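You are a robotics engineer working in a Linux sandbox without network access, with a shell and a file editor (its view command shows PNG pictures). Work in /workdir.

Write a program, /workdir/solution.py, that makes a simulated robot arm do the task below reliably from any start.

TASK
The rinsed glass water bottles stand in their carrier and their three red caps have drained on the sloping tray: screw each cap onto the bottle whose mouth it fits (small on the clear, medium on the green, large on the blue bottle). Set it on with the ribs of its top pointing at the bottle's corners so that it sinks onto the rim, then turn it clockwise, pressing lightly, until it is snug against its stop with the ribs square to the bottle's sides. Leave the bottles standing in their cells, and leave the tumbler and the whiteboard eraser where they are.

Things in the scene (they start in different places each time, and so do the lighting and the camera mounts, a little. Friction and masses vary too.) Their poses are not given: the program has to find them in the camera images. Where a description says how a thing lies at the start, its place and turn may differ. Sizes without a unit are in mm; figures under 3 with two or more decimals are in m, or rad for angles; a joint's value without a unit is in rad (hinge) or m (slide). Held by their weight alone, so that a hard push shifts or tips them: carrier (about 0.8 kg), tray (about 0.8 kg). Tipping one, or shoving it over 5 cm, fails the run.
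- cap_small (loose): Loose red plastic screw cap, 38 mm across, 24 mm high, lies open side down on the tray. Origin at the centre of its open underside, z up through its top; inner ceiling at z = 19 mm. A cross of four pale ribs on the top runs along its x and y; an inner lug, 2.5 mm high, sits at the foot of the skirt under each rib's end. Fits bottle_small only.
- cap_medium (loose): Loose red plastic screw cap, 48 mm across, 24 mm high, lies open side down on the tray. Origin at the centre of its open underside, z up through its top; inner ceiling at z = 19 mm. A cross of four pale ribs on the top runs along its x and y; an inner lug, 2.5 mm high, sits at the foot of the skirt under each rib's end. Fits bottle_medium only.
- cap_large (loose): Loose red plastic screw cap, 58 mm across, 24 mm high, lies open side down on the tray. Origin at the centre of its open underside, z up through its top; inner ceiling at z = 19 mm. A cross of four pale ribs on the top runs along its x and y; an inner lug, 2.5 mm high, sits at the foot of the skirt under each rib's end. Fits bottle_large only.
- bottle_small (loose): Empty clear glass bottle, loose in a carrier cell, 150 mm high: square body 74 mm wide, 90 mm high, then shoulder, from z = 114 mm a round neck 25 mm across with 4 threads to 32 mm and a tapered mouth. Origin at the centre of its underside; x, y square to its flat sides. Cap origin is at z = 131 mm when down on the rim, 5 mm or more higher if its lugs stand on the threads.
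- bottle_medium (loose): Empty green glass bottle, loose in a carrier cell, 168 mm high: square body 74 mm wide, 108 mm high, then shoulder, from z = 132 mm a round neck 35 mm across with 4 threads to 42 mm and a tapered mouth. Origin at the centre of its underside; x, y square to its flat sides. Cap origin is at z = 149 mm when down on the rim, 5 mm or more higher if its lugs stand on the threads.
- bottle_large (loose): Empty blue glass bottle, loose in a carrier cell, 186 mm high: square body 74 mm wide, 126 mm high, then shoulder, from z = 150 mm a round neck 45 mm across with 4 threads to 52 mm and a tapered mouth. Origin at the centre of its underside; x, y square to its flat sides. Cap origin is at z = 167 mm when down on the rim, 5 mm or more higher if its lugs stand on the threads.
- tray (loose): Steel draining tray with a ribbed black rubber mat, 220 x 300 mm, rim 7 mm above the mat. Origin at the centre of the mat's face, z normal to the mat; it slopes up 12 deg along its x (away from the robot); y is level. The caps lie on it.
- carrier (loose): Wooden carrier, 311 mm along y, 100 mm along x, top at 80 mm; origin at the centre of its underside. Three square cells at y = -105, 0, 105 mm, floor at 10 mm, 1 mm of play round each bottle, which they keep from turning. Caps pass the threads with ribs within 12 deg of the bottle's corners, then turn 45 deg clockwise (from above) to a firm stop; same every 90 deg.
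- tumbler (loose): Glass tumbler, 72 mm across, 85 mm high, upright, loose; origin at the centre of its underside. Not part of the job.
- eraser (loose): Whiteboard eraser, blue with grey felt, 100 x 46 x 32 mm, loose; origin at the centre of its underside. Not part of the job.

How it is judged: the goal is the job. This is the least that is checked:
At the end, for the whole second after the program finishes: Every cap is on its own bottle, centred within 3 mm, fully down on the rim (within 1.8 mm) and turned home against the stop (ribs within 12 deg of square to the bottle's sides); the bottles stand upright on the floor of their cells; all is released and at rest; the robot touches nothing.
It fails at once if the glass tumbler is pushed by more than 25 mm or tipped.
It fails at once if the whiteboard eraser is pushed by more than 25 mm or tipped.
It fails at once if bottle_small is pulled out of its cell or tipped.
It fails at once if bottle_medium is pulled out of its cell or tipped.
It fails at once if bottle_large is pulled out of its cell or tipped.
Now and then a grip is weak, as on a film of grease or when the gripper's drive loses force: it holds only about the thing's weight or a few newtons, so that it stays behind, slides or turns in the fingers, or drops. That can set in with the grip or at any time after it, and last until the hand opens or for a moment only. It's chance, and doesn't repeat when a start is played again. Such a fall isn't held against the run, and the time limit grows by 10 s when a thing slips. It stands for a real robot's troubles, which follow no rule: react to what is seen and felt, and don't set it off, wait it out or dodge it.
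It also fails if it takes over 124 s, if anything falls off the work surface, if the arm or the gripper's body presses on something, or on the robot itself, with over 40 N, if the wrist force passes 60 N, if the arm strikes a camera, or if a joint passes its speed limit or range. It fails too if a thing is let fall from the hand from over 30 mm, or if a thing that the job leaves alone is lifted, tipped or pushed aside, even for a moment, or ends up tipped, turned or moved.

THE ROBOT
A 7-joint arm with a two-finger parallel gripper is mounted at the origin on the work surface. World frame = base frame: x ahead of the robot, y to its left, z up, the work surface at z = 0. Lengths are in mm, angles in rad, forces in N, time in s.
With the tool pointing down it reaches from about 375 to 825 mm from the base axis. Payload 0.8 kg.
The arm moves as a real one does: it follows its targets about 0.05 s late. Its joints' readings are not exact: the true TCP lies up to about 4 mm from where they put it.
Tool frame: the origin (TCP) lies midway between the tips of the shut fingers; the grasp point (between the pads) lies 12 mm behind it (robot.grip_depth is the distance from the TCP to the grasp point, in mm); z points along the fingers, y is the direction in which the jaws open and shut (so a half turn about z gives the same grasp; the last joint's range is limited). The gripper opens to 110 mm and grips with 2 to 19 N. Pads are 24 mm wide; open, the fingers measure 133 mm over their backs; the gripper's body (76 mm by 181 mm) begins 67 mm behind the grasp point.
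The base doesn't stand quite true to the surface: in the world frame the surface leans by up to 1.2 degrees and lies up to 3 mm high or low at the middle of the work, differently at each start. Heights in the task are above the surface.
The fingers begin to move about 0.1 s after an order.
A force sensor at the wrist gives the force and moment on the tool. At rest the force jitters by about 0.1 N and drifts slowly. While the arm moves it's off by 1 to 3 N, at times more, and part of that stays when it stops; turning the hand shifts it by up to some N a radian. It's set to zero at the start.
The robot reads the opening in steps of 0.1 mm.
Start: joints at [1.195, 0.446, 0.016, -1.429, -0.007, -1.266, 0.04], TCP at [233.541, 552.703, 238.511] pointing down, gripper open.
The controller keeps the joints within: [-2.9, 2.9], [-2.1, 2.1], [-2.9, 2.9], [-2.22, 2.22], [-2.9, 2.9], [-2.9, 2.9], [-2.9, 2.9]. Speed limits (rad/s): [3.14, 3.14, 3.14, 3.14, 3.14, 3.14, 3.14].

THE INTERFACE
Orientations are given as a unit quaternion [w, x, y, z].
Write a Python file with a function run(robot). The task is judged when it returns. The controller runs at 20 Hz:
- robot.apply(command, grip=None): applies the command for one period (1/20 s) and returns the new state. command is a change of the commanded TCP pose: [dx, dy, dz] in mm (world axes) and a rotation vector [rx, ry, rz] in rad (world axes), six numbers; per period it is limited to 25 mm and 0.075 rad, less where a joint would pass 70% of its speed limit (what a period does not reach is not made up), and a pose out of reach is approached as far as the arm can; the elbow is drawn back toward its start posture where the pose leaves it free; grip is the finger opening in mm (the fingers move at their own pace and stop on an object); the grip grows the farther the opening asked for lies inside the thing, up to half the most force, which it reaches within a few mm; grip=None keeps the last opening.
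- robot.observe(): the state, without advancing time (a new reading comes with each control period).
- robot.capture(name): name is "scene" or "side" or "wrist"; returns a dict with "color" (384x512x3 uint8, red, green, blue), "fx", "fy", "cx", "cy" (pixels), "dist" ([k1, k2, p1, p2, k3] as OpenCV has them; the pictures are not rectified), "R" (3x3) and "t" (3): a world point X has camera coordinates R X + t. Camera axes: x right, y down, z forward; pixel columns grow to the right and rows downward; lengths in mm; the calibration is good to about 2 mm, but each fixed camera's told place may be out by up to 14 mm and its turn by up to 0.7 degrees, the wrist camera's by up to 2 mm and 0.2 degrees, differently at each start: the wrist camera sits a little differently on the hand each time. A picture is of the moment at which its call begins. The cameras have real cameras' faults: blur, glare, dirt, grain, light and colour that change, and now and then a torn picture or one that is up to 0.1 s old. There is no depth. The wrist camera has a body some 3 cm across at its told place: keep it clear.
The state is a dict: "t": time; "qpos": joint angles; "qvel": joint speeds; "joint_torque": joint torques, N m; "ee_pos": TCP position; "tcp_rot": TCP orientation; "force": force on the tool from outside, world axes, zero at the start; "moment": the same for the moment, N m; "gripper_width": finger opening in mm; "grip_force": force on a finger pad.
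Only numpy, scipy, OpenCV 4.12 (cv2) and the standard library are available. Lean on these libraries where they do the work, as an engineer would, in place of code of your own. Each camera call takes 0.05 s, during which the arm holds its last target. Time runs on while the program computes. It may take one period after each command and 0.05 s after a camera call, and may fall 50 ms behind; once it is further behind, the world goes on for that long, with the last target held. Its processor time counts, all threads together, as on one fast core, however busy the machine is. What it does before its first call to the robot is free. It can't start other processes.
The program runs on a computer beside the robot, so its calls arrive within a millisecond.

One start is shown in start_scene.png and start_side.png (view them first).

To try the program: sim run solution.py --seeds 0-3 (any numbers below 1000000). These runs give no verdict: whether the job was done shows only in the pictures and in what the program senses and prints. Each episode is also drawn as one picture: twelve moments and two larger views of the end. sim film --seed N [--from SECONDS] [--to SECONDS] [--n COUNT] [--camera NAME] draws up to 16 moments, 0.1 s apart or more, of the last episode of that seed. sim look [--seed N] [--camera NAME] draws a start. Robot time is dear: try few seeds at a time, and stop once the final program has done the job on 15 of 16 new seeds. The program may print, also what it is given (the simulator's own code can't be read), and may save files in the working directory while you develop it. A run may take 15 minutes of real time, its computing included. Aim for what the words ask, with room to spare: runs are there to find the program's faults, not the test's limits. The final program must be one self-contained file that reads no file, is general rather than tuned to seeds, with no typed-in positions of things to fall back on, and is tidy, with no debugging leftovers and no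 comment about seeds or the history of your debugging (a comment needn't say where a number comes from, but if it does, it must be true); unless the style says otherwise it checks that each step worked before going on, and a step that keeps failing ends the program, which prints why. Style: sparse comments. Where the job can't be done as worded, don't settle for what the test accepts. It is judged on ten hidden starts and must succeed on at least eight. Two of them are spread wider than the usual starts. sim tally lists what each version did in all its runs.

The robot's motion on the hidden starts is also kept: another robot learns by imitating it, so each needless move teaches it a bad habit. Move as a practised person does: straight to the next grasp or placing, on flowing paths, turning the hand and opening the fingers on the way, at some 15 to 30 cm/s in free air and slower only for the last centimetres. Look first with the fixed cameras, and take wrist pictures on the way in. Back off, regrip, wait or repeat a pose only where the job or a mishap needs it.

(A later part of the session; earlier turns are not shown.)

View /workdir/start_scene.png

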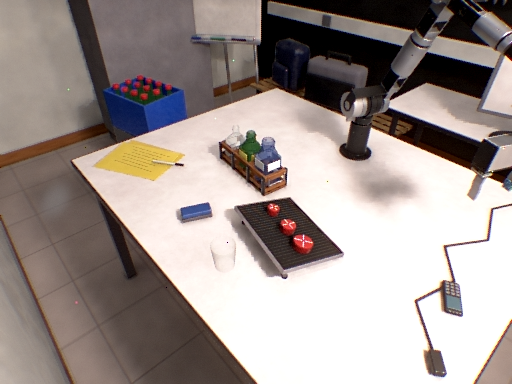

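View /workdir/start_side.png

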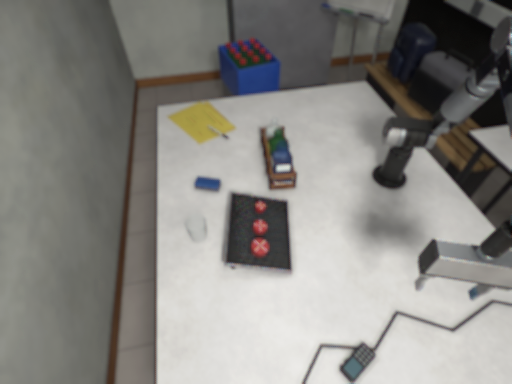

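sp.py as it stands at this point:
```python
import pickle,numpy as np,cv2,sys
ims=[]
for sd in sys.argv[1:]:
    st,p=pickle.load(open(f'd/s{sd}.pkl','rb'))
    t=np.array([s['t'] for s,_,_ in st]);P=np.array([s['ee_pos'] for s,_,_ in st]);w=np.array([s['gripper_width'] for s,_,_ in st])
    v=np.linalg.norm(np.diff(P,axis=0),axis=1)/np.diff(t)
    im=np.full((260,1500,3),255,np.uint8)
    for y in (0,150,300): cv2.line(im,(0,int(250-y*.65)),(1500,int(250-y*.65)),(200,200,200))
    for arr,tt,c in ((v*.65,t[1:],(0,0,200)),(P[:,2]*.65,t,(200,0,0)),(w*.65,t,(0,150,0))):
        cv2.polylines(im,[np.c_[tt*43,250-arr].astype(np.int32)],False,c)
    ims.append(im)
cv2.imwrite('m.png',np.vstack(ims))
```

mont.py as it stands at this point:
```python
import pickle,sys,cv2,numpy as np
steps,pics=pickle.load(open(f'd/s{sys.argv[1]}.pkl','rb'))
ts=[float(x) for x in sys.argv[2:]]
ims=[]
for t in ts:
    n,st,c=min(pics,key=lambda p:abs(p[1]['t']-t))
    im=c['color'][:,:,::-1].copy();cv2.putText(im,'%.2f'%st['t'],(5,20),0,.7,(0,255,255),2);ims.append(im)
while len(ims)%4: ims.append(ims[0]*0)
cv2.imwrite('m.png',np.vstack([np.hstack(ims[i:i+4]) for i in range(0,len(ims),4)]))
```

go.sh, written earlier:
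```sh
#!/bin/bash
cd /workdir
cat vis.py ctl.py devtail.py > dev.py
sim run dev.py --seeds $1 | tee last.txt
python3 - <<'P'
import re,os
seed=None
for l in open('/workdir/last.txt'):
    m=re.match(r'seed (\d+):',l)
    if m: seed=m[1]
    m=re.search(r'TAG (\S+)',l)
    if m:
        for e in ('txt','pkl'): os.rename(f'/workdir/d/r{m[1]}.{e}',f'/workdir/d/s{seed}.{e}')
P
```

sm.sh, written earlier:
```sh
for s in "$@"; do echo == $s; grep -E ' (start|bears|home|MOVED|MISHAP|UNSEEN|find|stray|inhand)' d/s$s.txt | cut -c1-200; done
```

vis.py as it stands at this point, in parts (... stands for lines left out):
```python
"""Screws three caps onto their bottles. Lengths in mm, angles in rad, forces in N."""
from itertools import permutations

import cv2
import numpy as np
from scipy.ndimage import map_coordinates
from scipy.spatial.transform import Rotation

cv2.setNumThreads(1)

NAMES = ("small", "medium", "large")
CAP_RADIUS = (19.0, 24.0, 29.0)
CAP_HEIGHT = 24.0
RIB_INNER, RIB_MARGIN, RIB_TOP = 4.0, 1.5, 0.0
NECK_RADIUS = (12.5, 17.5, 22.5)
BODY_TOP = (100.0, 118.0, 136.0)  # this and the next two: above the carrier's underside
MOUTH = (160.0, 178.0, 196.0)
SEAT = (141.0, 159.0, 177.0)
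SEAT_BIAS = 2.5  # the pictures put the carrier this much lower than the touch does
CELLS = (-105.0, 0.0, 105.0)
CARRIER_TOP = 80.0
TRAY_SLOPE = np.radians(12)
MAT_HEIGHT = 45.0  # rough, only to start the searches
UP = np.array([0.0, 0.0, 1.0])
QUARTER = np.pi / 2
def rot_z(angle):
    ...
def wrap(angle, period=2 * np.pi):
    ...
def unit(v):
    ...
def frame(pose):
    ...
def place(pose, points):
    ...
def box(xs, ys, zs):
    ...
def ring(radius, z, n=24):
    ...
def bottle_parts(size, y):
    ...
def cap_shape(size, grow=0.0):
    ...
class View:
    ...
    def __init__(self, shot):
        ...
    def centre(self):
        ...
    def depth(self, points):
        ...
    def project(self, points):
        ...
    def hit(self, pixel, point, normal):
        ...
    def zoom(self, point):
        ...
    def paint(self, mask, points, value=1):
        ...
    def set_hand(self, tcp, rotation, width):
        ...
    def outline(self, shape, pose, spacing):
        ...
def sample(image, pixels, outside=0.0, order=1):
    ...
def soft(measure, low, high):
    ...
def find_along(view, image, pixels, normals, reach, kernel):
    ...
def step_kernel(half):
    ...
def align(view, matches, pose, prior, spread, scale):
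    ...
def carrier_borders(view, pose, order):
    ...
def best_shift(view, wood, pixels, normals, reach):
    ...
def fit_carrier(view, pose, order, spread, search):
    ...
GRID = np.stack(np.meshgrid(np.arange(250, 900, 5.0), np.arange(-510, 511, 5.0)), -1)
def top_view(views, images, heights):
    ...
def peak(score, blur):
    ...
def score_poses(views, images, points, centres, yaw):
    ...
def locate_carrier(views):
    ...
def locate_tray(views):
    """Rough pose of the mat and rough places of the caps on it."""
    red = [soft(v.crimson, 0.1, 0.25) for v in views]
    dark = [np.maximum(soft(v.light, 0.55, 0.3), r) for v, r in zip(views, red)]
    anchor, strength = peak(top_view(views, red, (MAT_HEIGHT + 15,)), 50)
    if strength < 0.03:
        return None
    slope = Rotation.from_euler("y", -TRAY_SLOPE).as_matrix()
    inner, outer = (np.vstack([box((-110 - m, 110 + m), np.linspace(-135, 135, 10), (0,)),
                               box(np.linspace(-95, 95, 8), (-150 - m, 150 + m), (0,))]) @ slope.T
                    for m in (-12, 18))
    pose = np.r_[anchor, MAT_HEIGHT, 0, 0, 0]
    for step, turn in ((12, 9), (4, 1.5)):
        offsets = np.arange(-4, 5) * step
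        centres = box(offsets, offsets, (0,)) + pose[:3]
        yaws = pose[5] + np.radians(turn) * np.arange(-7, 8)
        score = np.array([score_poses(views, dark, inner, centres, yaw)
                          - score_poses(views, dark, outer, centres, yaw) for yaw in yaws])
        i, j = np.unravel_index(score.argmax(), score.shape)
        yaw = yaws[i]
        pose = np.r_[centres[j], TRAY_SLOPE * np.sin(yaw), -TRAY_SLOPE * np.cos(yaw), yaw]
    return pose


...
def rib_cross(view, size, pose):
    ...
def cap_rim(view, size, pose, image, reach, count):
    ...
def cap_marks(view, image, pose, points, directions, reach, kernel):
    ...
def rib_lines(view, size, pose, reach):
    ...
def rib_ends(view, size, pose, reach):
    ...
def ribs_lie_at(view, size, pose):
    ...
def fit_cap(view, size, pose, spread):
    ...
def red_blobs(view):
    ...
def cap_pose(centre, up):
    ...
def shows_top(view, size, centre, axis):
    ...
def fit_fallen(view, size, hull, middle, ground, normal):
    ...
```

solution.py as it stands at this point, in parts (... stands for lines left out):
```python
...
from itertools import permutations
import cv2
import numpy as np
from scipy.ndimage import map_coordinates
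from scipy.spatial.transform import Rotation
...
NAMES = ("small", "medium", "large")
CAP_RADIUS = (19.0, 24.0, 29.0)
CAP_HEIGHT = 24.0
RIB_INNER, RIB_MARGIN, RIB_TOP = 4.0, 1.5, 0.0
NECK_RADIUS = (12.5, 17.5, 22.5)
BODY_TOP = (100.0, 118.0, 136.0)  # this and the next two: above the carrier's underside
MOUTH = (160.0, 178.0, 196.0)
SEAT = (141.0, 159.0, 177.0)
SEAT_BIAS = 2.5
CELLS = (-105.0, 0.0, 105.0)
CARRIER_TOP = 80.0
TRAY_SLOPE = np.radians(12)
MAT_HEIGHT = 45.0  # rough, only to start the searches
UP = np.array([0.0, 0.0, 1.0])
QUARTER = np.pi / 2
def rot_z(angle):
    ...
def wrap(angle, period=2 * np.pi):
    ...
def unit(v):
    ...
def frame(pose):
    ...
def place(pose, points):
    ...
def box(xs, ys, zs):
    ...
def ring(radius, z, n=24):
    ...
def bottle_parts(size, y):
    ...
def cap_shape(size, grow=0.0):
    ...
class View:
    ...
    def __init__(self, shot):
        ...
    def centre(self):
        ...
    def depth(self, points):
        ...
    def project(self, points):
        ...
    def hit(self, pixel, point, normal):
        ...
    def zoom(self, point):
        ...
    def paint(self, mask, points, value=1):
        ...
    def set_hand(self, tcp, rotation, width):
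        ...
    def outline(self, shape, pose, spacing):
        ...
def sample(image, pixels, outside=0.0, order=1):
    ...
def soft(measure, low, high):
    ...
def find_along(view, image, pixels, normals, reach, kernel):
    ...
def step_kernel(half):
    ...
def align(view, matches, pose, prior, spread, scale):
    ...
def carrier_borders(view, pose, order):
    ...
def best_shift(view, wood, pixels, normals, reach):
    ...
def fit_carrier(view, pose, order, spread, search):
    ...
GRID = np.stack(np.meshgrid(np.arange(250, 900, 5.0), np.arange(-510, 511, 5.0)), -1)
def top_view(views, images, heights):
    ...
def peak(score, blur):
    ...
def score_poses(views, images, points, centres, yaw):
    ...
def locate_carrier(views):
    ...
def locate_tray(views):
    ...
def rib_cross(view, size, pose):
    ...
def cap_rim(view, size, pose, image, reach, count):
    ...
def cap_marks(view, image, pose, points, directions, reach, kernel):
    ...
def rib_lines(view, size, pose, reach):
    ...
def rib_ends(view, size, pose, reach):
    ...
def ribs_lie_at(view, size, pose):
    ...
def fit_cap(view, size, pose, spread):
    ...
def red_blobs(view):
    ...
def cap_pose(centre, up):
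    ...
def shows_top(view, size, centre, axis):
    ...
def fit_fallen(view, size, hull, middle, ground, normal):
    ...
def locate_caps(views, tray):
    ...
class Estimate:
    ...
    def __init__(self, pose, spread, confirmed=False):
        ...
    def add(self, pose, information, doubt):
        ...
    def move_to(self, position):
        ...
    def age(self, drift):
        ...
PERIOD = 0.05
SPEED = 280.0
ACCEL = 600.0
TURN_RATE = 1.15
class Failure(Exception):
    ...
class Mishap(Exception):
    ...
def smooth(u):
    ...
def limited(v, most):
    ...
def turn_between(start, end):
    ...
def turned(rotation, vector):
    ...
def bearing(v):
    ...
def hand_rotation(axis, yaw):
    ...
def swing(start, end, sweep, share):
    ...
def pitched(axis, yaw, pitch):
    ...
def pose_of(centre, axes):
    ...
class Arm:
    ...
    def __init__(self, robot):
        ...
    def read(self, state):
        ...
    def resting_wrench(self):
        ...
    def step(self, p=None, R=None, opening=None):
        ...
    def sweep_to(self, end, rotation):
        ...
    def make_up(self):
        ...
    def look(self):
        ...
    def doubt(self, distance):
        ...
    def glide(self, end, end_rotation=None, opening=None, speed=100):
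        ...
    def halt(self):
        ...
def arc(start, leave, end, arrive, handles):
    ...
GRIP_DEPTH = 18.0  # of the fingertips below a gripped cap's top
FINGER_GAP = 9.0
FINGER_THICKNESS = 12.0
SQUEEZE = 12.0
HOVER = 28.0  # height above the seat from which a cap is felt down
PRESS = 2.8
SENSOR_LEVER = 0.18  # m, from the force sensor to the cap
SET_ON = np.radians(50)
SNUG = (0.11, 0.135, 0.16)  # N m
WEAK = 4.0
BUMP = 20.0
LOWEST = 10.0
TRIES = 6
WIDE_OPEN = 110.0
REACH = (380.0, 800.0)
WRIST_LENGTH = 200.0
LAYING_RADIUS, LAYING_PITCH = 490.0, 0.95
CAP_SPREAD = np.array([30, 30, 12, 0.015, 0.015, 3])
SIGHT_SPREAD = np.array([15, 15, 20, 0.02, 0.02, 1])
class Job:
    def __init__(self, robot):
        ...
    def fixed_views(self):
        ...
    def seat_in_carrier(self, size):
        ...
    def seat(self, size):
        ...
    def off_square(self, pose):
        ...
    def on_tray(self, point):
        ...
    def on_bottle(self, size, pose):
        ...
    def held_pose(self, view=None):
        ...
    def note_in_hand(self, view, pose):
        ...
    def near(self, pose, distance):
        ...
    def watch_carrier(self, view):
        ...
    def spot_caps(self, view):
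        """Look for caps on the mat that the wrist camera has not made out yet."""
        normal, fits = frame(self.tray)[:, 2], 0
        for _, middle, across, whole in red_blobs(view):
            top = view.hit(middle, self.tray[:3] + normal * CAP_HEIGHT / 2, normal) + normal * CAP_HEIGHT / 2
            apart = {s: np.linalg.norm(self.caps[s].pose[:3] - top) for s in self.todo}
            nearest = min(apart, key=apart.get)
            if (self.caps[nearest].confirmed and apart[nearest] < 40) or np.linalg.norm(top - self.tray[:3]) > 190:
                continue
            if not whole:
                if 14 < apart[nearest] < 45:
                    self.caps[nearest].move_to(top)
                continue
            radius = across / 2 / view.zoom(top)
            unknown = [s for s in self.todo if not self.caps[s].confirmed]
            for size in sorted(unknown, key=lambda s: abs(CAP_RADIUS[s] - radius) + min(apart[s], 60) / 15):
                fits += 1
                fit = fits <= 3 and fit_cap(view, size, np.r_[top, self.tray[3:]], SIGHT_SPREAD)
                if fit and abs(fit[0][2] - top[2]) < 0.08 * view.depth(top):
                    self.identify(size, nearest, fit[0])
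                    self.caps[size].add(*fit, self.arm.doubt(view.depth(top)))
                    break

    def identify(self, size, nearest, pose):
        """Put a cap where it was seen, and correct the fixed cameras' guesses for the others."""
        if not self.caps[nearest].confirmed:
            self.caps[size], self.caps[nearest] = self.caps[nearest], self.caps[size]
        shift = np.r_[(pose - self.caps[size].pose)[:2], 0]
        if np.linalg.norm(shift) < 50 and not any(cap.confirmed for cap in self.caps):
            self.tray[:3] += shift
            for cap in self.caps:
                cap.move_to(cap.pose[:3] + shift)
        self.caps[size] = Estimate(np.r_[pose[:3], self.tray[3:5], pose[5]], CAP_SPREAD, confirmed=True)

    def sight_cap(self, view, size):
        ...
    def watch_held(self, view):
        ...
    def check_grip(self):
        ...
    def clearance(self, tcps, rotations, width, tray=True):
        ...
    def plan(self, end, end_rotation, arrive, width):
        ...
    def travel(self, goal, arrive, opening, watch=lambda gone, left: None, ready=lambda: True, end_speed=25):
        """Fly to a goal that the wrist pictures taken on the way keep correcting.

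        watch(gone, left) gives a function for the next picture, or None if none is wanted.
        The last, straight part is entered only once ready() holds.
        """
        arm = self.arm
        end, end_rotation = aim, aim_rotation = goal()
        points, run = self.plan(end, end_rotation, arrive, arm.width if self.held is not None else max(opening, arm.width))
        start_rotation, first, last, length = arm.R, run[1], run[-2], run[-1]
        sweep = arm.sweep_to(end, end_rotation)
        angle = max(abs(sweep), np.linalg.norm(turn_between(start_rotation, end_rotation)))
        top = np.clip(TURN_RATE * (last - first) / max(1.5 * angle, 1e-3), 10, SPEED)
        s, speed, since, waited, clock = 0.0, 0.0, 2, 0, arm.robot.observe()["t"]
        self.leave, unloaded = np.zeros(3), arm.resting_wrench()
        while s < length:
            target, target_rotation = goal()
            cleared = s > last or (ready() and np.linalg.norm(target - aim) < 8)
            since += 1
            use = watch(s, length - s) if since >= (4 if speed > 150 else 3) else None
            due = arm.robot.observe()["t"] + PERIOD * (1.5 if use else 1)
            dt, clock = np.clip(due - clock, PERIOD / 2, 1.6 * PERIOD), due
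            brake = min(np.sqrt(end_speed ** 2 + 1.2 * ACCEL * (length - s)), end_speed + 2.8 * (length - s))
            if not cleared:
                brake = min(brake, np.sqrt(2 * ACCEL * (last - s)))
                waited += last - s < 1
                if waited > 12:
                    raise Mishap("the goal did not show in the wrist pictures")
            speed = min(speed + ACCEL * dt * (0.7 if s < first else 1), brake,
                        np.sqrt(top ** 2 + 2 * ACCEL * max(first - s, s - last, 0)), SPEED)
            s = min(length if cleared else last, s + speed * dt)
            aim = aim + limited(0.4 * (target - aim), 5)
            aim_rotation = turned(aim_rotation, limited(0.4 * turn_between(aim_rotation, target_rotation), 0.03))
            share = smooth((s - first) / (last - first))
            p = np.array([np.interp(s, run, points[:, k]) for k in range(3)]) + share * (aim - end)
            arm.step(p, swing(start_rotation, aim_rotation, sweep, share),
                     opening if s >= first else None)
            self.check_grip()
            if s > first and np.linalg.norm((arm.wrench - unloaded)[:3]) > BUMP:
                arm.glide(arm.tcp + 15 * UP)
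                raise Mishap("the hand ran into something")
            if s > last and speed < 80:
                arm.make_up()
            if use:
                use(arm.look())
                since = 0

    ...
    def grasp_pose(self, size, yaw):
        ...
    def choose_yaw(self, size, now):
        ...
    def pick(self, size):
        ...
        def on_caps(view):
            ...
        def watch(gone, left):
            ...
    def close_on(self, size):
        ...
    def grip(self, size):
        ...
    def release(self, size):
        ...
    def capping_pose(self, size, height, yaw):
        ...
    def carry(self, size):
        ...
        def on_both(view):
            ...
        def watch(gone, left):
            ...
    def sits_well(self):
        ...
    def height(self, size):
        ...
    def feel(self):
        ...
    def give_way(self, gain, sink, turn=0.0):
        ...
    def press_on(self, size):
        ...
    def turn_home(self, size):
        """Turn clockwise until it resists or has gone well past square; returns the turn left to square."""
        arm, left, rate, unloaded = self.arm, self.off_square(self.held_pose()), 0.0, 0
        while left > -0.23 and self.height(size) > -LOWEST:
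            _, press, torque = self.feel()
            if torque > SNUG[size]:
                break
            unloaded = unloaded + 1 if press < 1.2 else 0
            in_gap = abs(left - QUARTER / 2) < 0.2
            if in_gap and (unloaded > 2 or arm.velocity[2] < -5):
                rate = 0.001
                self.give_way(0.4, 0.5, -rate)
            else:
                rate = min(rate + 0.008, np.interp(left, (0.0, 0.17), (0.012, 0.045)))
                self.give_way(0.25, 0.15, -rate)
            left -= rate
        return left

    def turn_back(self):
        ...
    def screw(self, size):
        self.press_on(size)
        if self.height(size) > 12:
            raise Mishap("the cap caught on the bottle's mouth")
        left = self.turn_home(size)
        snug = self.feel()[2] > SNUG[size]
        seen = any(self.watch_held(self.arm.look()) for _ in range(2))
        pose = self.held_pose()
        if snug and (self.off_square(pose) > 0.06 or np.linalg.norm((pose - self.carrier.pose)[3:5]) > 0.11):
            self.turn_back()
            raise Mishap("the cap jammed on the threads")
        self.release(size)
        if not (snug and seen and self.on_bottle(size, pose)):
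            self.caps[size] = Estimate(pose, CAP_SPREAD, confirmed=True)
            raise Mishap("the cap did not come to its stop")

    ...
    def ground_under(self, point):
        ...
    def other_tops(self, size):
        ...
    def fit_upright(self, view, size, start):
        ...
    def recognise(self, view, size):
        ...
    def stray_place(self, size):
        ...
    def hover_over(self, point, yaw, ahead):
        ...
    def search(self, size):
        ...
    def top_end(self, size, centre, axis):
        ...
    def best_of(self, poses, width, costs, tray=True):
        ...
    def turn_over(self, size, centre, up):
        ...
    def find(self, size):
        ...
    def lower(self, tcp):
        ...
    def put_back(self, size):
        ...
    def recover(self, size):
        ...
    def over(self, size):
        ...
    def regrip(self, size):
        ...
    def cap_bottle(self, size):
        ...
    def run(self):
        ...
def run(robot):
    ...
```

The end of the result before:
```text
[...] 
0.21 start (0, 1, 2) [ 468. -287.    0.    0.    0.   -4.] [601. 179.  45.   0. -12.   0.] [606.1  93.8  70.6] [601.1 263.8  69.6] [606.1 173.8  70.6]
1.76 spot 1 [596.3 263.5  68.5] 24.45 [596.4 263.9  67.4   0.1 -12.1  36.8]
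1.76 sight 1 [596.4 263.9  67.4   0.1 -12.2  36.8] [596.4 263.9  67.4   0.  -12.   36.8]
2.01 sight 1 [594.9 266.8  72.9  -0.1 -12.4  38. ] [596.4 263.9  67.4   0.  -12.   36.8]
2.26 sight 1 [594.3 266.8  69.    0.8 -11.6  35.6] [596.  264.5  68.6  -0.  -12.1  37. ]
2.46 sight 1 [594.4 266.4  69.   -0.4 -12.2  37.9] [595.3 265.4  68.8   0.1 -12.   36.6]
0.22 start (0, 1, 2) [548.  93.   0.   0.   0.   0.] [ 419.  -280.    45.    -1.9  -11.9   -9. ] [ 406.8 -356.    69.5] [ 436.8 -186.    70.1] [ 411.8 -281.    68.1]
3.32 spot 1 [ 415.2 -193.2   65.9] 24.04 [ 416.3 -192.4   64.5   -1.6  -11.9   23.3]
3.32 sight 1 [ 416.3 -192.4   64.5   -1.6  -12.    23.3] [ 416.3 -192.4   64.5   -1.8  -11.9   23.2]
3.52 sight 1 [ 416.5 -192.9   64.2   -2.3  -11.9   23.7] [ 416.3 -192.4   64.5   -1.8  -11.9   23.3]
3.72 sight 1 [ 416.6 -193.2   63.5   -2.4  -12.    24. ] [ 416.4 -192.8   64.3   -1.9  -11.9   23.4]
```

```bash
cd /workdir && python3 -c "
import pickle,numpy as np
np.set_printoptions(precision=1,suppress=True,linewidth=200)
for sd,a,b in((17,1.2,2.3),(20,2.3,3.4),(20,5.3,6.2)):
  st,p=pickle.load(open(f'd/s{sd}.pkl','rb'))
  print(sd,[round(x[1]['t'],2) for x in p if a<x[1]['t']<b])
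  for (s0,_,_),(s,c,g) in zip(st,st[1:]):
    if a<s['t']<b: print('%.3f'%s['t'],c[:3],'%.1f'%np.linalg.norm(c[:3]),np.degrees(c[3:]),'%.0f'%(np.linalg.norm(np.array(s['ee_pos'])-s0['ee_pos'])/(s['t']-s0['t'])))
"
```

```text
17 [1.46, 1.71, 1.96, 2.21]
1.208 [10.5 -8.5 -3.6] 14.0 [ 0.2 -0.4 -2. ] 276
1.258 [10.5 -8.5 -3.6] 14.0 [ 0.2 -0.5 -2. ] 277
1.308 [10.5 -8.5 -3.7] 14.0 [ 0.2 -0.5 -2.1] 279
1.358 [10.5 -8.5 -3.7] 14.0 [ 0.2 -0.5 -2.1] 279
1.408 [10.5 -8.4 -3.8] 14.0 [ 0.2 -0.5 -2. ] 280
1.458 [ 15.8 -12.6  -5.8] 21.0 [ 0.2 -0.7 -3. ] 293
1.558 [ 12.9 -10.5  -6.5] 17.9 [ 0.1 -0.7 -2.6] 253
1.608 [ 7.8 -6.4 -4.6] 11.1 [ 0.1 -0.5 -1.6] 227
1.658 [ 8.6 -7.  -4.5] 12.0 [ 0.1 -0.4 -1.6] 243
1.708 [ 14.2 -11.4  -6.7] 19.4 [ 0.1 -0.6 -2.3] 255
1.808 [ 17.2 -14.7  -6.7] 23.6 [-0.2 -0.6 -0.7] 239
1.858 [11.4 -9.7 -4.7] 15.7 [-0.3 -0.4  0.3] 330
1.908 [11.  -9.1 -4.9] 15.0 [-0.3 -0.3  0.5] 372
1.958 [ 15.7 -12.6  -7.8] 21.6 [-0.3 -0.4  0.4] 359
2.058 [ 14.4 -11.1  -7.7] 19.7 [-0.4 -0.3  0.8] 261
2.108 [ 8.4 -6.3 -5.2] 11.7 [-0.4 -0.1  1.3] 256
2.158 [ 7.  -5.1 -5.4] 10.2 [-0.3 -0.1  1.4] 259
2.208 [ 7.2 -4.5 -9.8] 13.0 [-0.2 -0.   0.9] 224
20 [2.52, 2.77, 3.02, 3.27]
2.317 [  3.6 -13.3  -2.5] 14.0 [ 0.  -0.3 -0.9] 281
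2.367 [  3.6 -13.3  -2.5] 14.0 [ 0.  -0.3 -0.9] 281
2.417 [  3.6 -13.3  -2.5] 14.0 [-0.  -0.3 -0.9] 281
2.467 [  3.6 -13.3  -2.6] 14.0 [-0.  -0.3 -0.9] 282
2.517 [  5.4 -19.9  -4. ] 21.0 [-0.  -0.4 -1.2] 297
2.617 [  1.3 -18.6  -5. ] 19.3 [-0.  -0.3 -1.2] 248
2.667 [ -0.7 -11.9  -3.7] 12.5 [-0.  -0.2 -0.8] 260
2.717 [ -0.1 -12.1  -3.7] 12.6 [-0.  -0.2 -0.7] 276
2.767 [  3. -19.  -5.] 19.9 [-0.  -0.3 -0.9] 273
2.867 [  3.8 -23.2  -4.7] 24.0 [-0.4 -0.2  0.8] 241
2.917 [  2.5 -18.8  -3.6] 19.3 [-0.4 -0.1  1.2] 349
2.967 [  2.3 -17.8  -3.6] 18.3 [-0.4 -0.1  1.3] 408
3.017 [  3.9 -23.   -5.5] 24.0 [-0.4 -0.1  1.2] 397
3.117 [  6.8 -14.4  -6. ] 17.0 [-0.4 -0.   1.4] 275
3.167 [ 3.7 -6.5 -3.5] 8.3 [-0.4  0.   1.6] 228
3.217 [ 2.9 -5.8 -3.4] 7.4 [-0.4  0.   1.6] 195
3.267 [ 3.3 -7.1 -5.5] 9.6 [-0.4  0.   1.7] 157
3.367 [  1.3  -3.1 -11.2] 11.7 [-0.3  0.   1.7] 110
20 [5.42, 5.67, 5.92, 6.17]
5.317 [ 5.1 11.6  6. ] 14.0 [-0.   0.7  1.4] 280
5.367 [ 5.2 11.7  5.7] 14.0 [-0.   0.7  1.4] 282
5.417 [ 7.9 17.7  8. ] 21.0 [-0.1  1.   2.2] 298
5.517 [ 6.7 19.6  7.7] 22.1 [-0.1  1.   2.5] 266
5.567 [ 4.4 13.3  4.9] 14.8 [-0.1  0.6  1.6] 275
5.617 [ 4.7 13.1  4.5] 14.6 [-0.1  0.6  1.5] 338
5.667 [ 7.5 19.2  6.2] 21.5 [-0.2  0.8  2. ] 323
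5.767 [ 8.1 19.9  5.1] 22.1 [-0.2  0.7  1.7] 269
5.817 [ 5.3 13.   2.8] 14.3 [-0.1  0.4  1. ] 264
5.867 [ 5.  12.   2.2] 13.2 [-0.1  0.3  0.8] 330
5.917 [ 7.  16.5  2. ] 18.0 [-0.1  0.3  0.8] 296
6.017 [ 6.1 13.3 -0.4] 14.6 [-0.1  0.2  0.3] 221
6.067 [ 3.2  6.9 -1.5] 7.7 [-0.   0.1  0.1] 170
6.117 [ 2.5  5.3 -3. ] 6.6 [-0.  0.  0.] 189
6.167 [ 1.4  3.  -7.4] 8.1 [-0.  0.  0.] 156
```

```bash
cd /workdir && python3 - <<'P'
s=open('ctl.py').read()
def rep(a,b):
    global s
    assert s.count(a)==1,a
    s=s.replace(a,b)
rep('''            s = min(length if cleared else last, s + speed * dt)
            aim = aim + limited(0.4 * (target - aim), 5)
''','''            correction = limited(0.4 * (target - aim), 4)
            ahead = share * correction @ unit(path(s + 1) - path(s)) if s < last else 0
            s = min(length if cleared else last, s + np.clip(speed * dt - ahead, 0.5 * speed * dt, 1.3 * speed * dt))
            aim = aim + correction
''')
rep('''            p = np.array([np.interp(s, run, points[:, k]) for k in range(3)]) + share * (aim - end)
            arm.step(p, swing(start_rotation, aim_rotation, sweep, share),
                     opening if s >= first else None)
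''','''            arm.step(path(s) + share * (aim - end), swing(start_rotation, aim_rotation, sweep, share),
                     opening if s >= first else None)
''')
rep('''        s, speed, since, waited, clock = 0.0, 0.0, 2, 0, arm.robot.observe()["t"]
''','''        path = make_interp_spline(run, points, k=1)
        s, share, speed, since, waited, clock = 0.0, 0.0, 0.0, 2, 0, arm.robot.observe()["t"]
''')
rep('''        left = self.turn_home(size)
''','''        self.turn_home(size)
''')
rep('''np.degrees(left), ''','')
rep("if snug and left < 0.03: pulltest(self)","if snug: pulltest(self)")
rep('''gone well past square; returns the turn left to square."""''','''gone well past square."""''')
rep('''            left -= rate
        return left
''','''            left -= rate
''')
open('ctl.py','w').write(s)
s=open('vis.py').read()
rep("from scipy.ndimage","from scipy.interpolate import make_interp_spline\nfrom scipy.ndimage")
rep("Rough pose of the mat and rough places of the caps on it.","Rough pose of the mat.")
open('vis.py','w').write(s)
P
./go.sh 21-24; sh sm.sh 21 22 23 24; python3 sp.py 21 22 23 24
```

View /workdir/m.png

```text
seed 21: ran (29.42 s, 0.07 s of it while the program computed)
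  peaks (forces smoothed over 0.04 s; joint_speed as a share of its limit): {'wrist_N': 7.58, 'joint_speed': 0.47}
  printed:
    All three caps are screwed home.
    TAG 28384_99154
seed 22: ran (31.8 s, 0.05 s of it while the program computed)
  peaks (forces smoothed over 0.04 s; joint_speed as a share of its limit): {'wrist_N': 6.29, 'joint_speed': 0.65}
  printed:
    All three caps are screwed home.
    TAG 28385_99153
seed 23: ran (30.56 s, 0.06 s of it while the program computed)
  peaks (forces smoothed over 0.04 s; joint_speed as a share of its limit): {'wrist_N': 7.66, 'joint_speed': 0.34}
  printed:
    All three caps are screwed home.
    TAG 28386_99152
seed 24: ran (32.8 s, 0.05 s of it while the program computed)
  peaks (forces smoothed over 0.04 s; joint_speed as a share of its limit): {'wrist_N': 8.06, 'joint_speed': 0.69}
  printed:
    All three caps are screwed home.
    TAG 28388_99153
seed 21 drawn, picture: /workdir/pics/film_54_21.png
seed 22 drawn, picture: /workdir/pics/film_54_22.png
seed 23 drawn, picture: /workdir/pics/film_54_23.png
seed 24 drawn, picture: /workdir/pics/film_54_24.png
4 run
== 21
0.22 start (2, 1, 0) [ 423. -312.    0.    0.    0.   -8.] [587.  136.   45.   -3.1 -11.6 -15. ] [610.1 216.2  69.9] [590.1 141.2  69.9] [560.1  41.2  69.2]
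3.37 inhand True [ -0.9   0.2 -17.7]
7.52 bears 0 [1.4 0.4 0.3]
9.12 home 0 True -4.22 [0.9 0.5 0.7] [ -0.9   0.2 -17.7]
12.32 inhand True [ -1.    0.2 -16.3]
16.42 bears 2 [1.4 1.  3.8]
17.97 home 2 True -3.44 [1.9 1.3 3.6] [ -1.    0.2 -16.3]
21.72 inhand True [  0.9   0.2 -16.4]
25.87 bears 1 [2.1 0.3 1.8]
27.47 home 1 True -4.12 [ 2.2 -0.3  2.3] [  0.9   0.2 -16.4]
== 22
0.20 start (2, 1, 0) [453. 170.   0.   0.   0.   4.] [ 544.  -220.    45.     1.6  -11.9    7.5] [ 545.1 -200.4   70.3] [ 555.1 -285.4   70.1] [ 540.1 -115.4   71.6]
4.70 inhand True [  0.    0.3 -17.4]
8.30 bears 2 [0.5 0.5 0.9]
9.85 home 2 True -3.41 [0.6 1.7 1. ] [  0.    0.3 -17.4]
12.70 inhand True [ -1.6   0.3 -14. ]
17.60 bears 0 [1.2 1.5 1.6]
19.40 home 0 True -4.65 [0.6 1.7 1.7] [ -1.6   0.3 -14. ]
23.35 inhand True [ -0.3   0.4 -15.4]
28.25 bears 1 [0.6 0.3 1.5]
29.85 home 1 True -4.07 [-0.5  0.7  1.6] [ -0.3   0.4 -15.4]
== 23
0.21 start (2, 0, 1) [ 503.4 -259.     0.     0.     0.    -8. ] [520.  354.   45.   -0.9 -12.   -4.5] [517.5 272.6  70.4] [527.5 442.6  69.7] [522.5 352.6  70.1]
2.71 inhand True [ -0.4   0.5 -17.5]
7.26 bears 1 [-0.8  0.9  6.4]
8.81 home 1 True -3.44 [-2.2  1.6  6.5] [ -0.4   0.5 -17.5]
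12.11 inhand True [ -0.9   0.3 -14.4]
16.41 bears 0 [-0.1  0.9  2.9]
18.21 home 0 True -4.69 [-0.   2.1  3. ] [ -0.9   0.3 -14.4]
22.16 inhand True [  1.2   0.8 -16.6]
24.66 MOVED [  2.3   0.3 -18.4] [-0.5 -1.5  1.5] 9.50
27.06 bears 2 [-0.1  0.8  4.9]
28.61 home 2 True -3.40 [-0.4  1.   5.1] [  2.3   0.3 -18.4]
== 24
0.15 start (1, 2, 0) [478. 283.   0.   0.   0.   0.] [ 437.  -155.    45.     1.6  -11.9    7.5] [432.7 -66.1  71.1] [ 452.7 -236.1   70.6] [ 437.7 -161.1   69.5]
3.90 inhand True [ -2.3  -1.6 -16.1]
8.35 bears 0 [-1.  -0.2  2. ]
10.20 home 0 True -4.78 [-0.8 -0.8  2.2] [ -2.3  -1.6 -16.1]
14.65 inhand True [ -4.   -1.3 -15.8]
19.45 bears 2 [-0.9 -1.2  2.9]
21.00 home 2 True -3.66 [ 0.1 -2.6  3.3] [ -4.   -1.3 -15.8]
24.85 inhand True [ -1.4  -1.4 -16.4]
29.35 bears 1 [-0.3 -1.4 -0.7]
30.85 home 1 True -3.19 [-0.9 -2.1 -0.4] [ -1.4  -1.4 -16.4]
```

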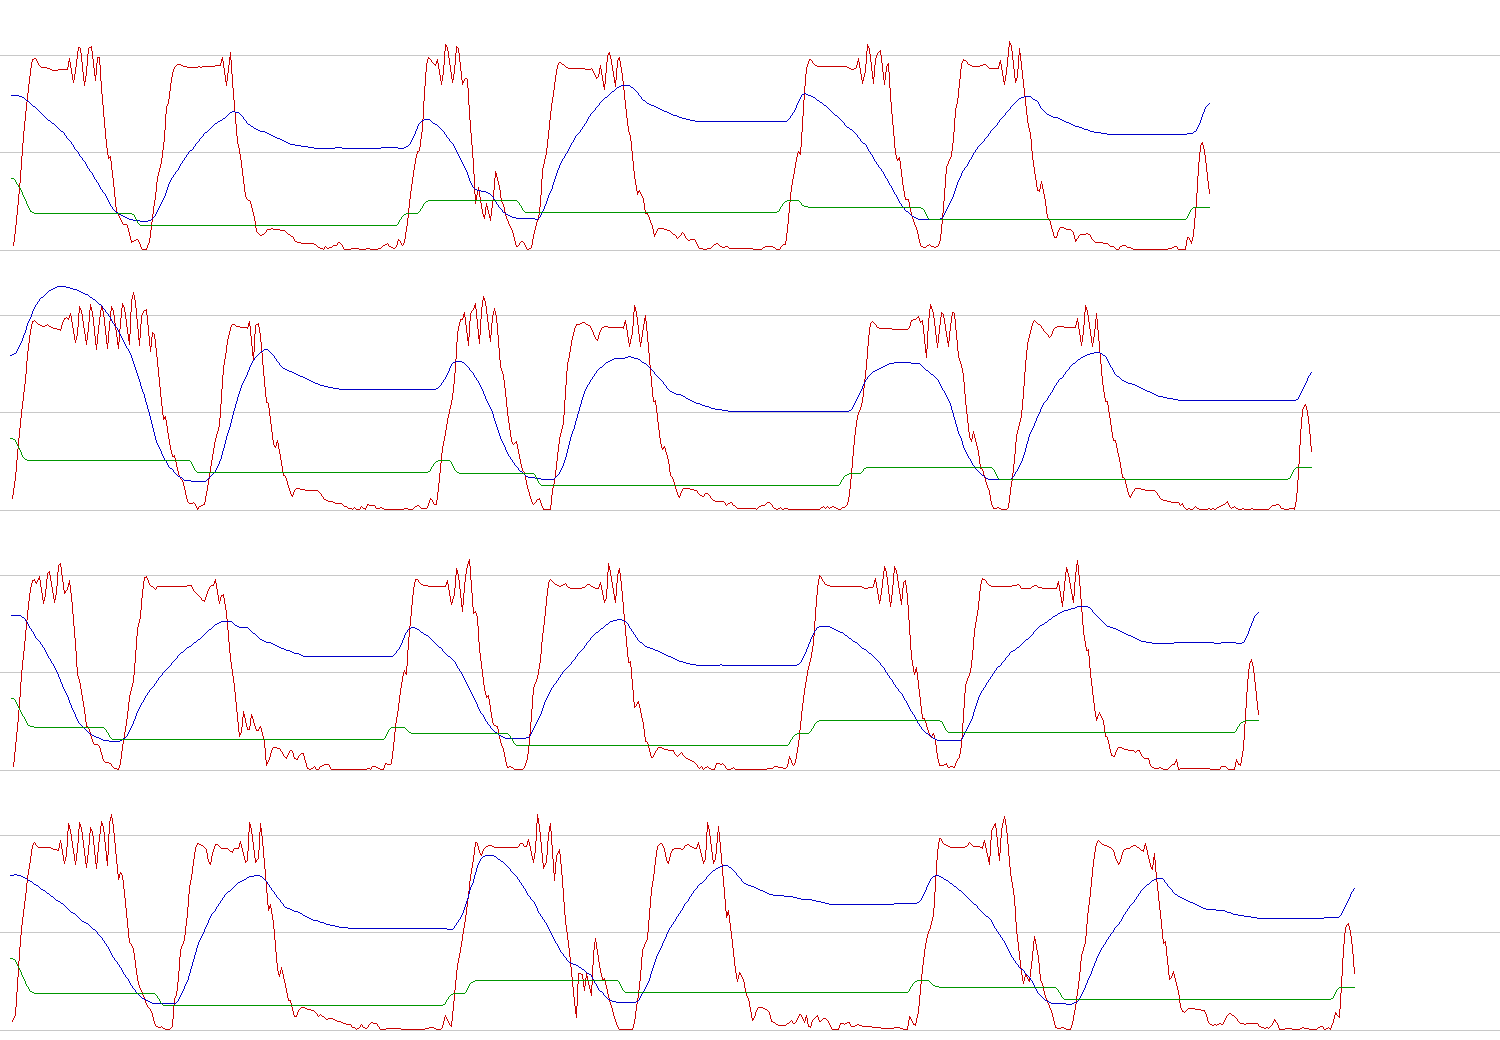

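```bash
cd /workdir && awk '$1>9.2 && $1<12.4' d/s21.txt | grep -v give| cut -c1-170; echo; awk '$1>10.3 && $1<14.7' d/s24.txt | grep -v give| cut -c1-170; echo; awk '$1>21.1 && $1<24.9' d/s24.txt | grep -v give| cut -c1-170; echo; awk '$1>2.7 && $1<8.9' d/s23.txt | cut -c1-190 | awk 'NR<12 || NR%3==0'; python3 mont.py 24 12.6 12.9 13.1 13.3 13.5 13.7 23.3 23.55 23.8
```

View /workdir/m.png

```text
10.72 spot 2 [564.7  39.4  68.4] 28.36 [565.9  40.1  65.3  -3.9 -11.2 -15.2]
10.72 sight 2 [565.9  40.1  65.3  -4.  -11.1 -15.2] [565.9  40.1  65.1  -3.2 -11.5 -15.1]
10.97 sight 2 [566.8  41.5  64.9  -3.6 -10.8 -15.6] [565.9  40.1  65.1  -3.3 -11.5 -15.1]
11.17 sight 2 [567.1  42.1  63.9  -3.  -11.6 -16.9] [566.5  41.2  64.9  -3.3 -11.4 -15.4]
11.37 sight 2 [567.1  42.1  63.1  -2.7 -11.5 -16.7] [566.9  41.9  64.2  -3.3 -11.4 -16.1]
11.57 sight 2 [567.1  42.   64.1  -2.9 -10.6 -16.4] [567.   42.   63.7  -3.1 -11.5 -16.4]
12.27 grip 2 57.53 9.50
12.32 inhand True [ -1.    0.2 -16.3]

12.85 spot 1 [ 416.  -147.5   66.2] 9.47 None
12.85 spot 2 [ 416.  -147.5   66.2] 9.47 None
13.10 spot 2 [ 424.  -166.9   67.3] 27.87 None
13.10 spot 1 [ 424.  -166.9   67.3] 27.87 [ 427.8 -161.    92.3    1.9  -11.9  -38.4]
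13.10 sight 2 None [ 446.4 -177.4   71.8    1.6  -11.9    7.5]
13.30 spot 2 [ 423.3 -167.8   67.2] 27.65 [ 422.2 -169.2   57.9    2.3  -11.8   51.8]
13.30 sight 2 [ 422.2 -169.2   57.8    2.5  -11.8   51.8] [ 422.2 -169.2   57.9    1.7  -11.9   51.8]
13.50 sight 2 [ 423.  -169.7   58.1    2.   -12.8   52.9] [ 422.2 -169.2   57.9    1.9  -11.9   51.8]
13.70 sight 2 [ 422.6 -169.8   56.7    2.1  -12.5   52.6] [ 422.5 -169.5   57.7    1.9  -12.    52.1]
13.90 sight 2 [ 422.4 -169.7   57.2    2.   -12.5   52.6] [ 422.6 -169.7   57.3    1.9  -12.1   52.3]
14.60 grip 2 57.53 9.50
14.65 inhand True [ -4.   -1.3 -15.8]

23.45 sight 1 None [ 434.6 -242.    67.5    1.6  -11.9    7.5]
23.70 spot 1 [ 433.3 -250.5   67. ] 22.54 [ 432.7 -250.5   55.6    2.1  -12.3   -9.2]
23.70 sight 1 [ 432.7 -250.5   55.7    2.2  -12.3   -9.2] [ 432.6 -250.5   55.5    1.7  -12.    -9.2]
23.90 sight 1 [ 433.  -250.4   58.4    1.9  -12.3   -8.8] [ 432.6 -250.5   55.6    1.8  -12.1   -9.2]
24.10 sight 1 [ 432.5 -251.2   56.     2.6  -12.8   -9. ] [ 432.8 -250.6   56.5    1.8  -12.1   -9. ]
24.80 grip 1 47.41 9.50
24.85 inhand True [ -1.4  -1.4 -16.4]

2.71 inhand True [ -0.4   0.5 -17.5]
5.06 carrier [ 503.4 -259.     0.     0.     0.    -8. ] [ 511.3 -274.3    0.3   -0.    -0.    -9.3] (array([ 518. , -155. ,  185.5]), array([ 528.1, -170.7,  185.8]))
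5.31 carrier [ 503.4 -259.     0.     0.     0.    -8. ] [ 511.9 -277.3   -1.9   -0.5    0.2   -9. ] (array([ 518. , -155. ,  185.5]), array([ 528.8, -172. ,  182.7]))
5.51 carrier [ 512.3 -273.9    0.7   -0.     0.    -8.6] [ 512.2 -274.1    1.9   -0.2    0.1   -8.6] (array([ 528.2, -170. ,  186.1]), array([ 528.5, -169.7,  187.1]))
5.71 carrier [ 512.1 -273.9    0.5   -0.1    0.1   -8.9] [ 511.7 -273.9    0.4   -0.3    0.3   -9.1] (array([ 528.6, -169.8,  185.8]), array([ 529.2, -169.3,  185.2]))
5.91 carrier [ 512.1 -273.6    0.4   -0.2    0.1   -8.9] [ 512.4 -273.4    0.1   -0.4    0.1   -8.8] (array([ 528.6, -169.3,  185.6]), array([ 528.7, -168.4,  184.9]))
6.11 carrier [ 512.2 -273.3    0.6   -0.2    0.1   -8.8] [ 512.8 -272.9    1.6   -0.3    0.1   -8.4] (array([ 528.5, -168.9,  185.7]), array([ 528.4, -168.1,  186.5]))
6.21 give 49.94 [ 0.8  0.1 28.5] [-0.9 -0.2 -2.1] [ 0.  -0.1] -0.47 0 9.50
6.26 give 49.95 [ 1.   0.1 27.8] [-1.1 -0.2 -2.8] [ 0. -0.] -0.36 -7 9.50
6.31 give 49.95 [ 0.9  0.2 26.4] [-1.  -0.3 -2.9] [ 0.1 -0. ] -0.58 0 9.50
6.36 give 49.95 [ 0.7  0.2 24.7] [-0.7 -0.3 -2.7] [0. 0.] -0.59 -4 9.50
6.41 give 49.94 [ 0.5  0.2 22.9] [-0.5 -0.3 -2.5] [ 0. -0.] 0.08 -4 9.50
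6.56 give 49.94 [ 0.   0.5 18.3] [-0.3 -0.3 -1.5] [-0.6  0.5] -0.21 -3 9.50
6.71 give 49.94 [-0.2  0.7 15.2] [-0.4 -0.3 -2.3] [ 0. -0.] -0.46 -12 9.50
6.86 give 49.93 [-0.7  0.9 11.5] [-0.1 -0.2 -1.3] [-0.5 -0. ] -0.83 3 9.50
7.01 give 49.93 [-0.9  0.9  8.3] [-0.3 -0.2 -1.8] [-0.  -0.1] -0.46 -7 9.50
7.16 give 49.93 [-0.7  0.9  6.4] [-0.9  0.2 -0.5] [-1.9  1. ] 7.03 4 9.50
7.26 bears 1 [-0.8  0.9  6.4]
7.41 give 48.34 [-1.   1.1  6.5] [-1.5  0.4  0.5] [ 0.2 -0.1] 4.17 3 9.50
7.56 give 42.79 [-1.9  1.5  6.6] [-0.6 -0.4  0.2] [ 0.6 -0.4] -1.61 -5 9.50
7.71 give 35.13 [-2.8  1.5  6.4] [ 1.1 -0.7  0.3] [ 1.3 -0.3] 3.70 -6 9.50
7.86 give 27.38 [-2.7  1.4  6.4] [ 1.6 -0.8  0.5] [ 0.3 -0. ] 3.70 -2 9.50
8.01 give 19.63 [-2.8  1.5  6.5] [ 1.8 -0.8  0.7] [ 0.3 -0. ] 3.66 10 9.50
8.16 give 11.89 [-2.8  1.5  6.5] [ 1.9 -0.8  0.9] [ 0.2 -0.1] 3.88 2 9.50
8.31 give 4.93 [-2.8  1.4  6.5] [ 2.1 -0.7  1. ] [ 0.2 -0. ] 3.94 3 9.50
8.46 give 0.94 [-2.9  1.4  6.5] [ 2.2 -0.8  1.2] [ 0.2 -0. ] 3.41 1 9.50
8.61 give -1.39 [-2.9  1.5  6.5] [ 2.3 -0.8  1.1] [-0.2  0.1] 1.17 23 9.50
8.76 give -3.44 [-2.2  1.6  6.5] [ 1.5 -0.7  0.6] [-1.   0.7] 1.46 139 9.50
```

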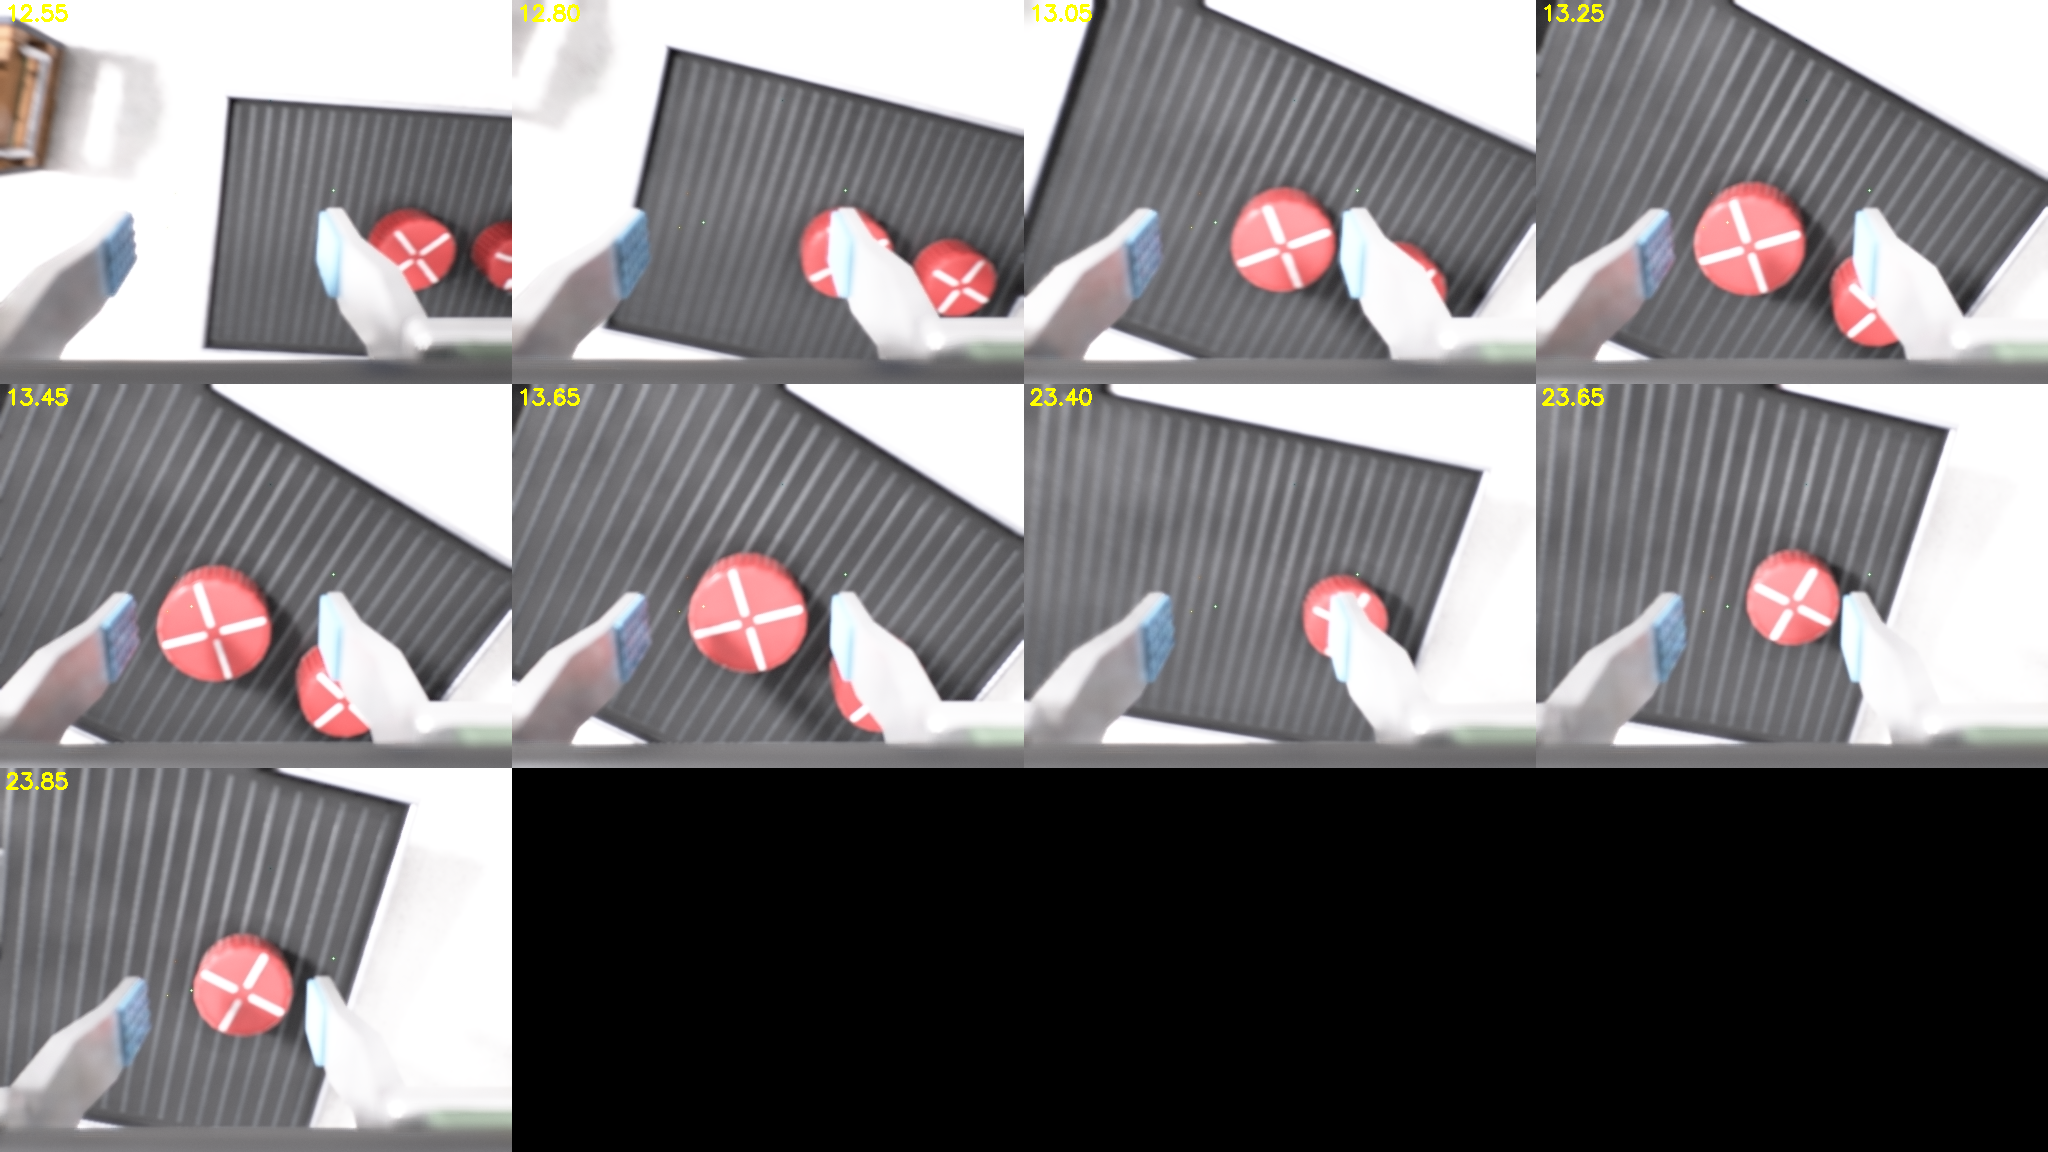

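```bash
cd /workdir && python3 - <<'P'
s=open('ctl.py').read()
def rep(a,b):
    global s
    assert s.count(a)==1,a
    s=s.replace(a,b)
rep('''                if 14 < apart[nearest] < 45:
''','''                if 14 < apart[nearest] < 45 and self.near(self.caps[nearest].pose, 20):
''')
rep('''        if np.linalg.norm(shift) < 50 and not any(cap.confirmed for cap in self.caps):
            self.tray[:3] += shift
''','''        if np.linalg.norm(shift) < 50 and not any(cap.confirmed for cap in self.caps):
            shift[2] = 0.7 * (pose[2] - self.caps[size].pose[2])
            self.tray[:3] += shift
''')
open('ctl.py','w').write(s)
P
grep -n "shift" ctl.py | head -20; for s in 17 18 19 20 21 22 23 24; do grep -E " start| spot" d/s$s.txt | head -2 | cut -c1-190; done
```

```text
8:    shift = (middles[1] - middles[0]) / 2
9:    if np.linalg.norm(shift) > 35:
10:        shift *= 0
15:        spots.append((float(red[near].sum()), spot + shift))
136:        shift = limited(self.p - self.sent[0], 24)
138:        base = wrap(bearing(self.sent[0] + shift) - bearing(self.sent[0]))
140:        self.sent = (self.sent[0] + shift, turned(self.sent[1], turn))
142:        self.read(self.robot.apply(np.r_[shift, turn], self.opening))
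325:        shift = np.r_[(pose - self.caps[size].pose)[:2], 0]
326:        if np.linalg.norm(shift) < 50 and not any(cap.confirmed for cap in self.caps):
327:            shift[2] = 0.7 * (pose[2] - self.caps[size].pose[2])
328:            self.tray[:3] += shift
330:                cap.move_to(cap.pose[:3] + shift)
0.21 start (0, 1, 2) [ 468. -287.    0.    0.    0.   -4.] [601. 179.  45.   0. -12.   0.] [606.1  93.8  70.6] [601.1 263.8  69.6] [606.1 173.8  70.6]
1.76 spot 1 [596.3 263.5  68.5] 24.45 [596.4 263.9  67.4   0.1 -12.1  36.8]
0.27 start (1, 0, 2) [467.6 287.    0.    0.    0.   -8. ] [645.  -77.   45.    5.2 -10.8  25.5] [606.1   9.1  69.9] [641.1 -70.9  69.3] [ 676.1 -160.9   67.8]
2.57 spot 0 [591.  -28.3  63.6] 18.12 [591.5 -27.8  62.3   4.9 -11.2 -18.3]
0.15 start (2, 1, 0) [548. 328.   0.   0.   0.  -8.] [ 530.  -191.    45.     0.3  -12.     1.5] [ 532.3 -178.3   70.1] [ 527.3 -108.3   69.4] [ 532.3 -263.3   69.6]
3.15 spot 1 [ 507.2 -120.3   65.1] 23.03 [ 507.5 -121.3   56.5    0.6  -11.6   52.3]
0.22 start (0, 1, 2) [548.  93.   0.   0.   0.   0.] [ 419.  -280.    45.    -1.9  -11.9   -9. ] [ 406.8 -356.    69.5] [ 436.8 -186.    70.1] [ 411.8 -281.    68.1]
3.32 spot 1 [ 415.2 -193.2   65.9] 24.04 [ 416.3 -192.4   64.5   -1.6  -11.9   23.3]
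0.22 start (2, 1, 0) [ 423. -312.    0.    0.    0.   -8.] [587.  136.   45.   -3.1 -11.6 -15. ] [610.1 216.2  69.9] [590.1 141.2  69.9] [560.1  41.2  69.2]
1.92 spot 0 [611.5 209.2  70.5] 19.19 [616.3 204.3  57.2  -3.2 -11.2 -26.2]
0.20 start (2, 1, 0) [453. 170.   0.   0.   0.   4.] [ 544.  -220.    45.     1.6  -11.9    7.5] [ 545.1 -200.4   70.3] [ 555.1 -285.4   70.1] [ 540.1 -115.4   71.6]
2.70 spot 0 [ 544.2 -222.6   69.5] 20.47 [ 543.3 -222.4   68.5    1.4  -12.   -24. ]
0.21 start (2, 0, 1) [ 503.4 -259.     0.     0.     0.    -8. ] [520.  354.   45.   -0.9 -12.   -4.5] [517.5 272.6  70.4] [527.5 442.6  69.7] [522.5 352.6  70.1]
1.21 spot 1 [523.4 432.1  69. ] 23.95 [525.9 431.2  59.2  -1.3 -12.1  -2.6]
0.15 start (1, 2, 0) [478. 283.   0.   0.   0.   0.] [ 437.  -155.    45.     1.6  -11.9    7.5] [432.7 -66.1  71.1] [ 452.7 -236.1   70.6] [ 437.7 -161.1   69.5]
2.45 spot 0 [412.7 -73.   66.7] 18.73 [412.3 -79.2  54.4   1.4 -12.4  -6.4]
```

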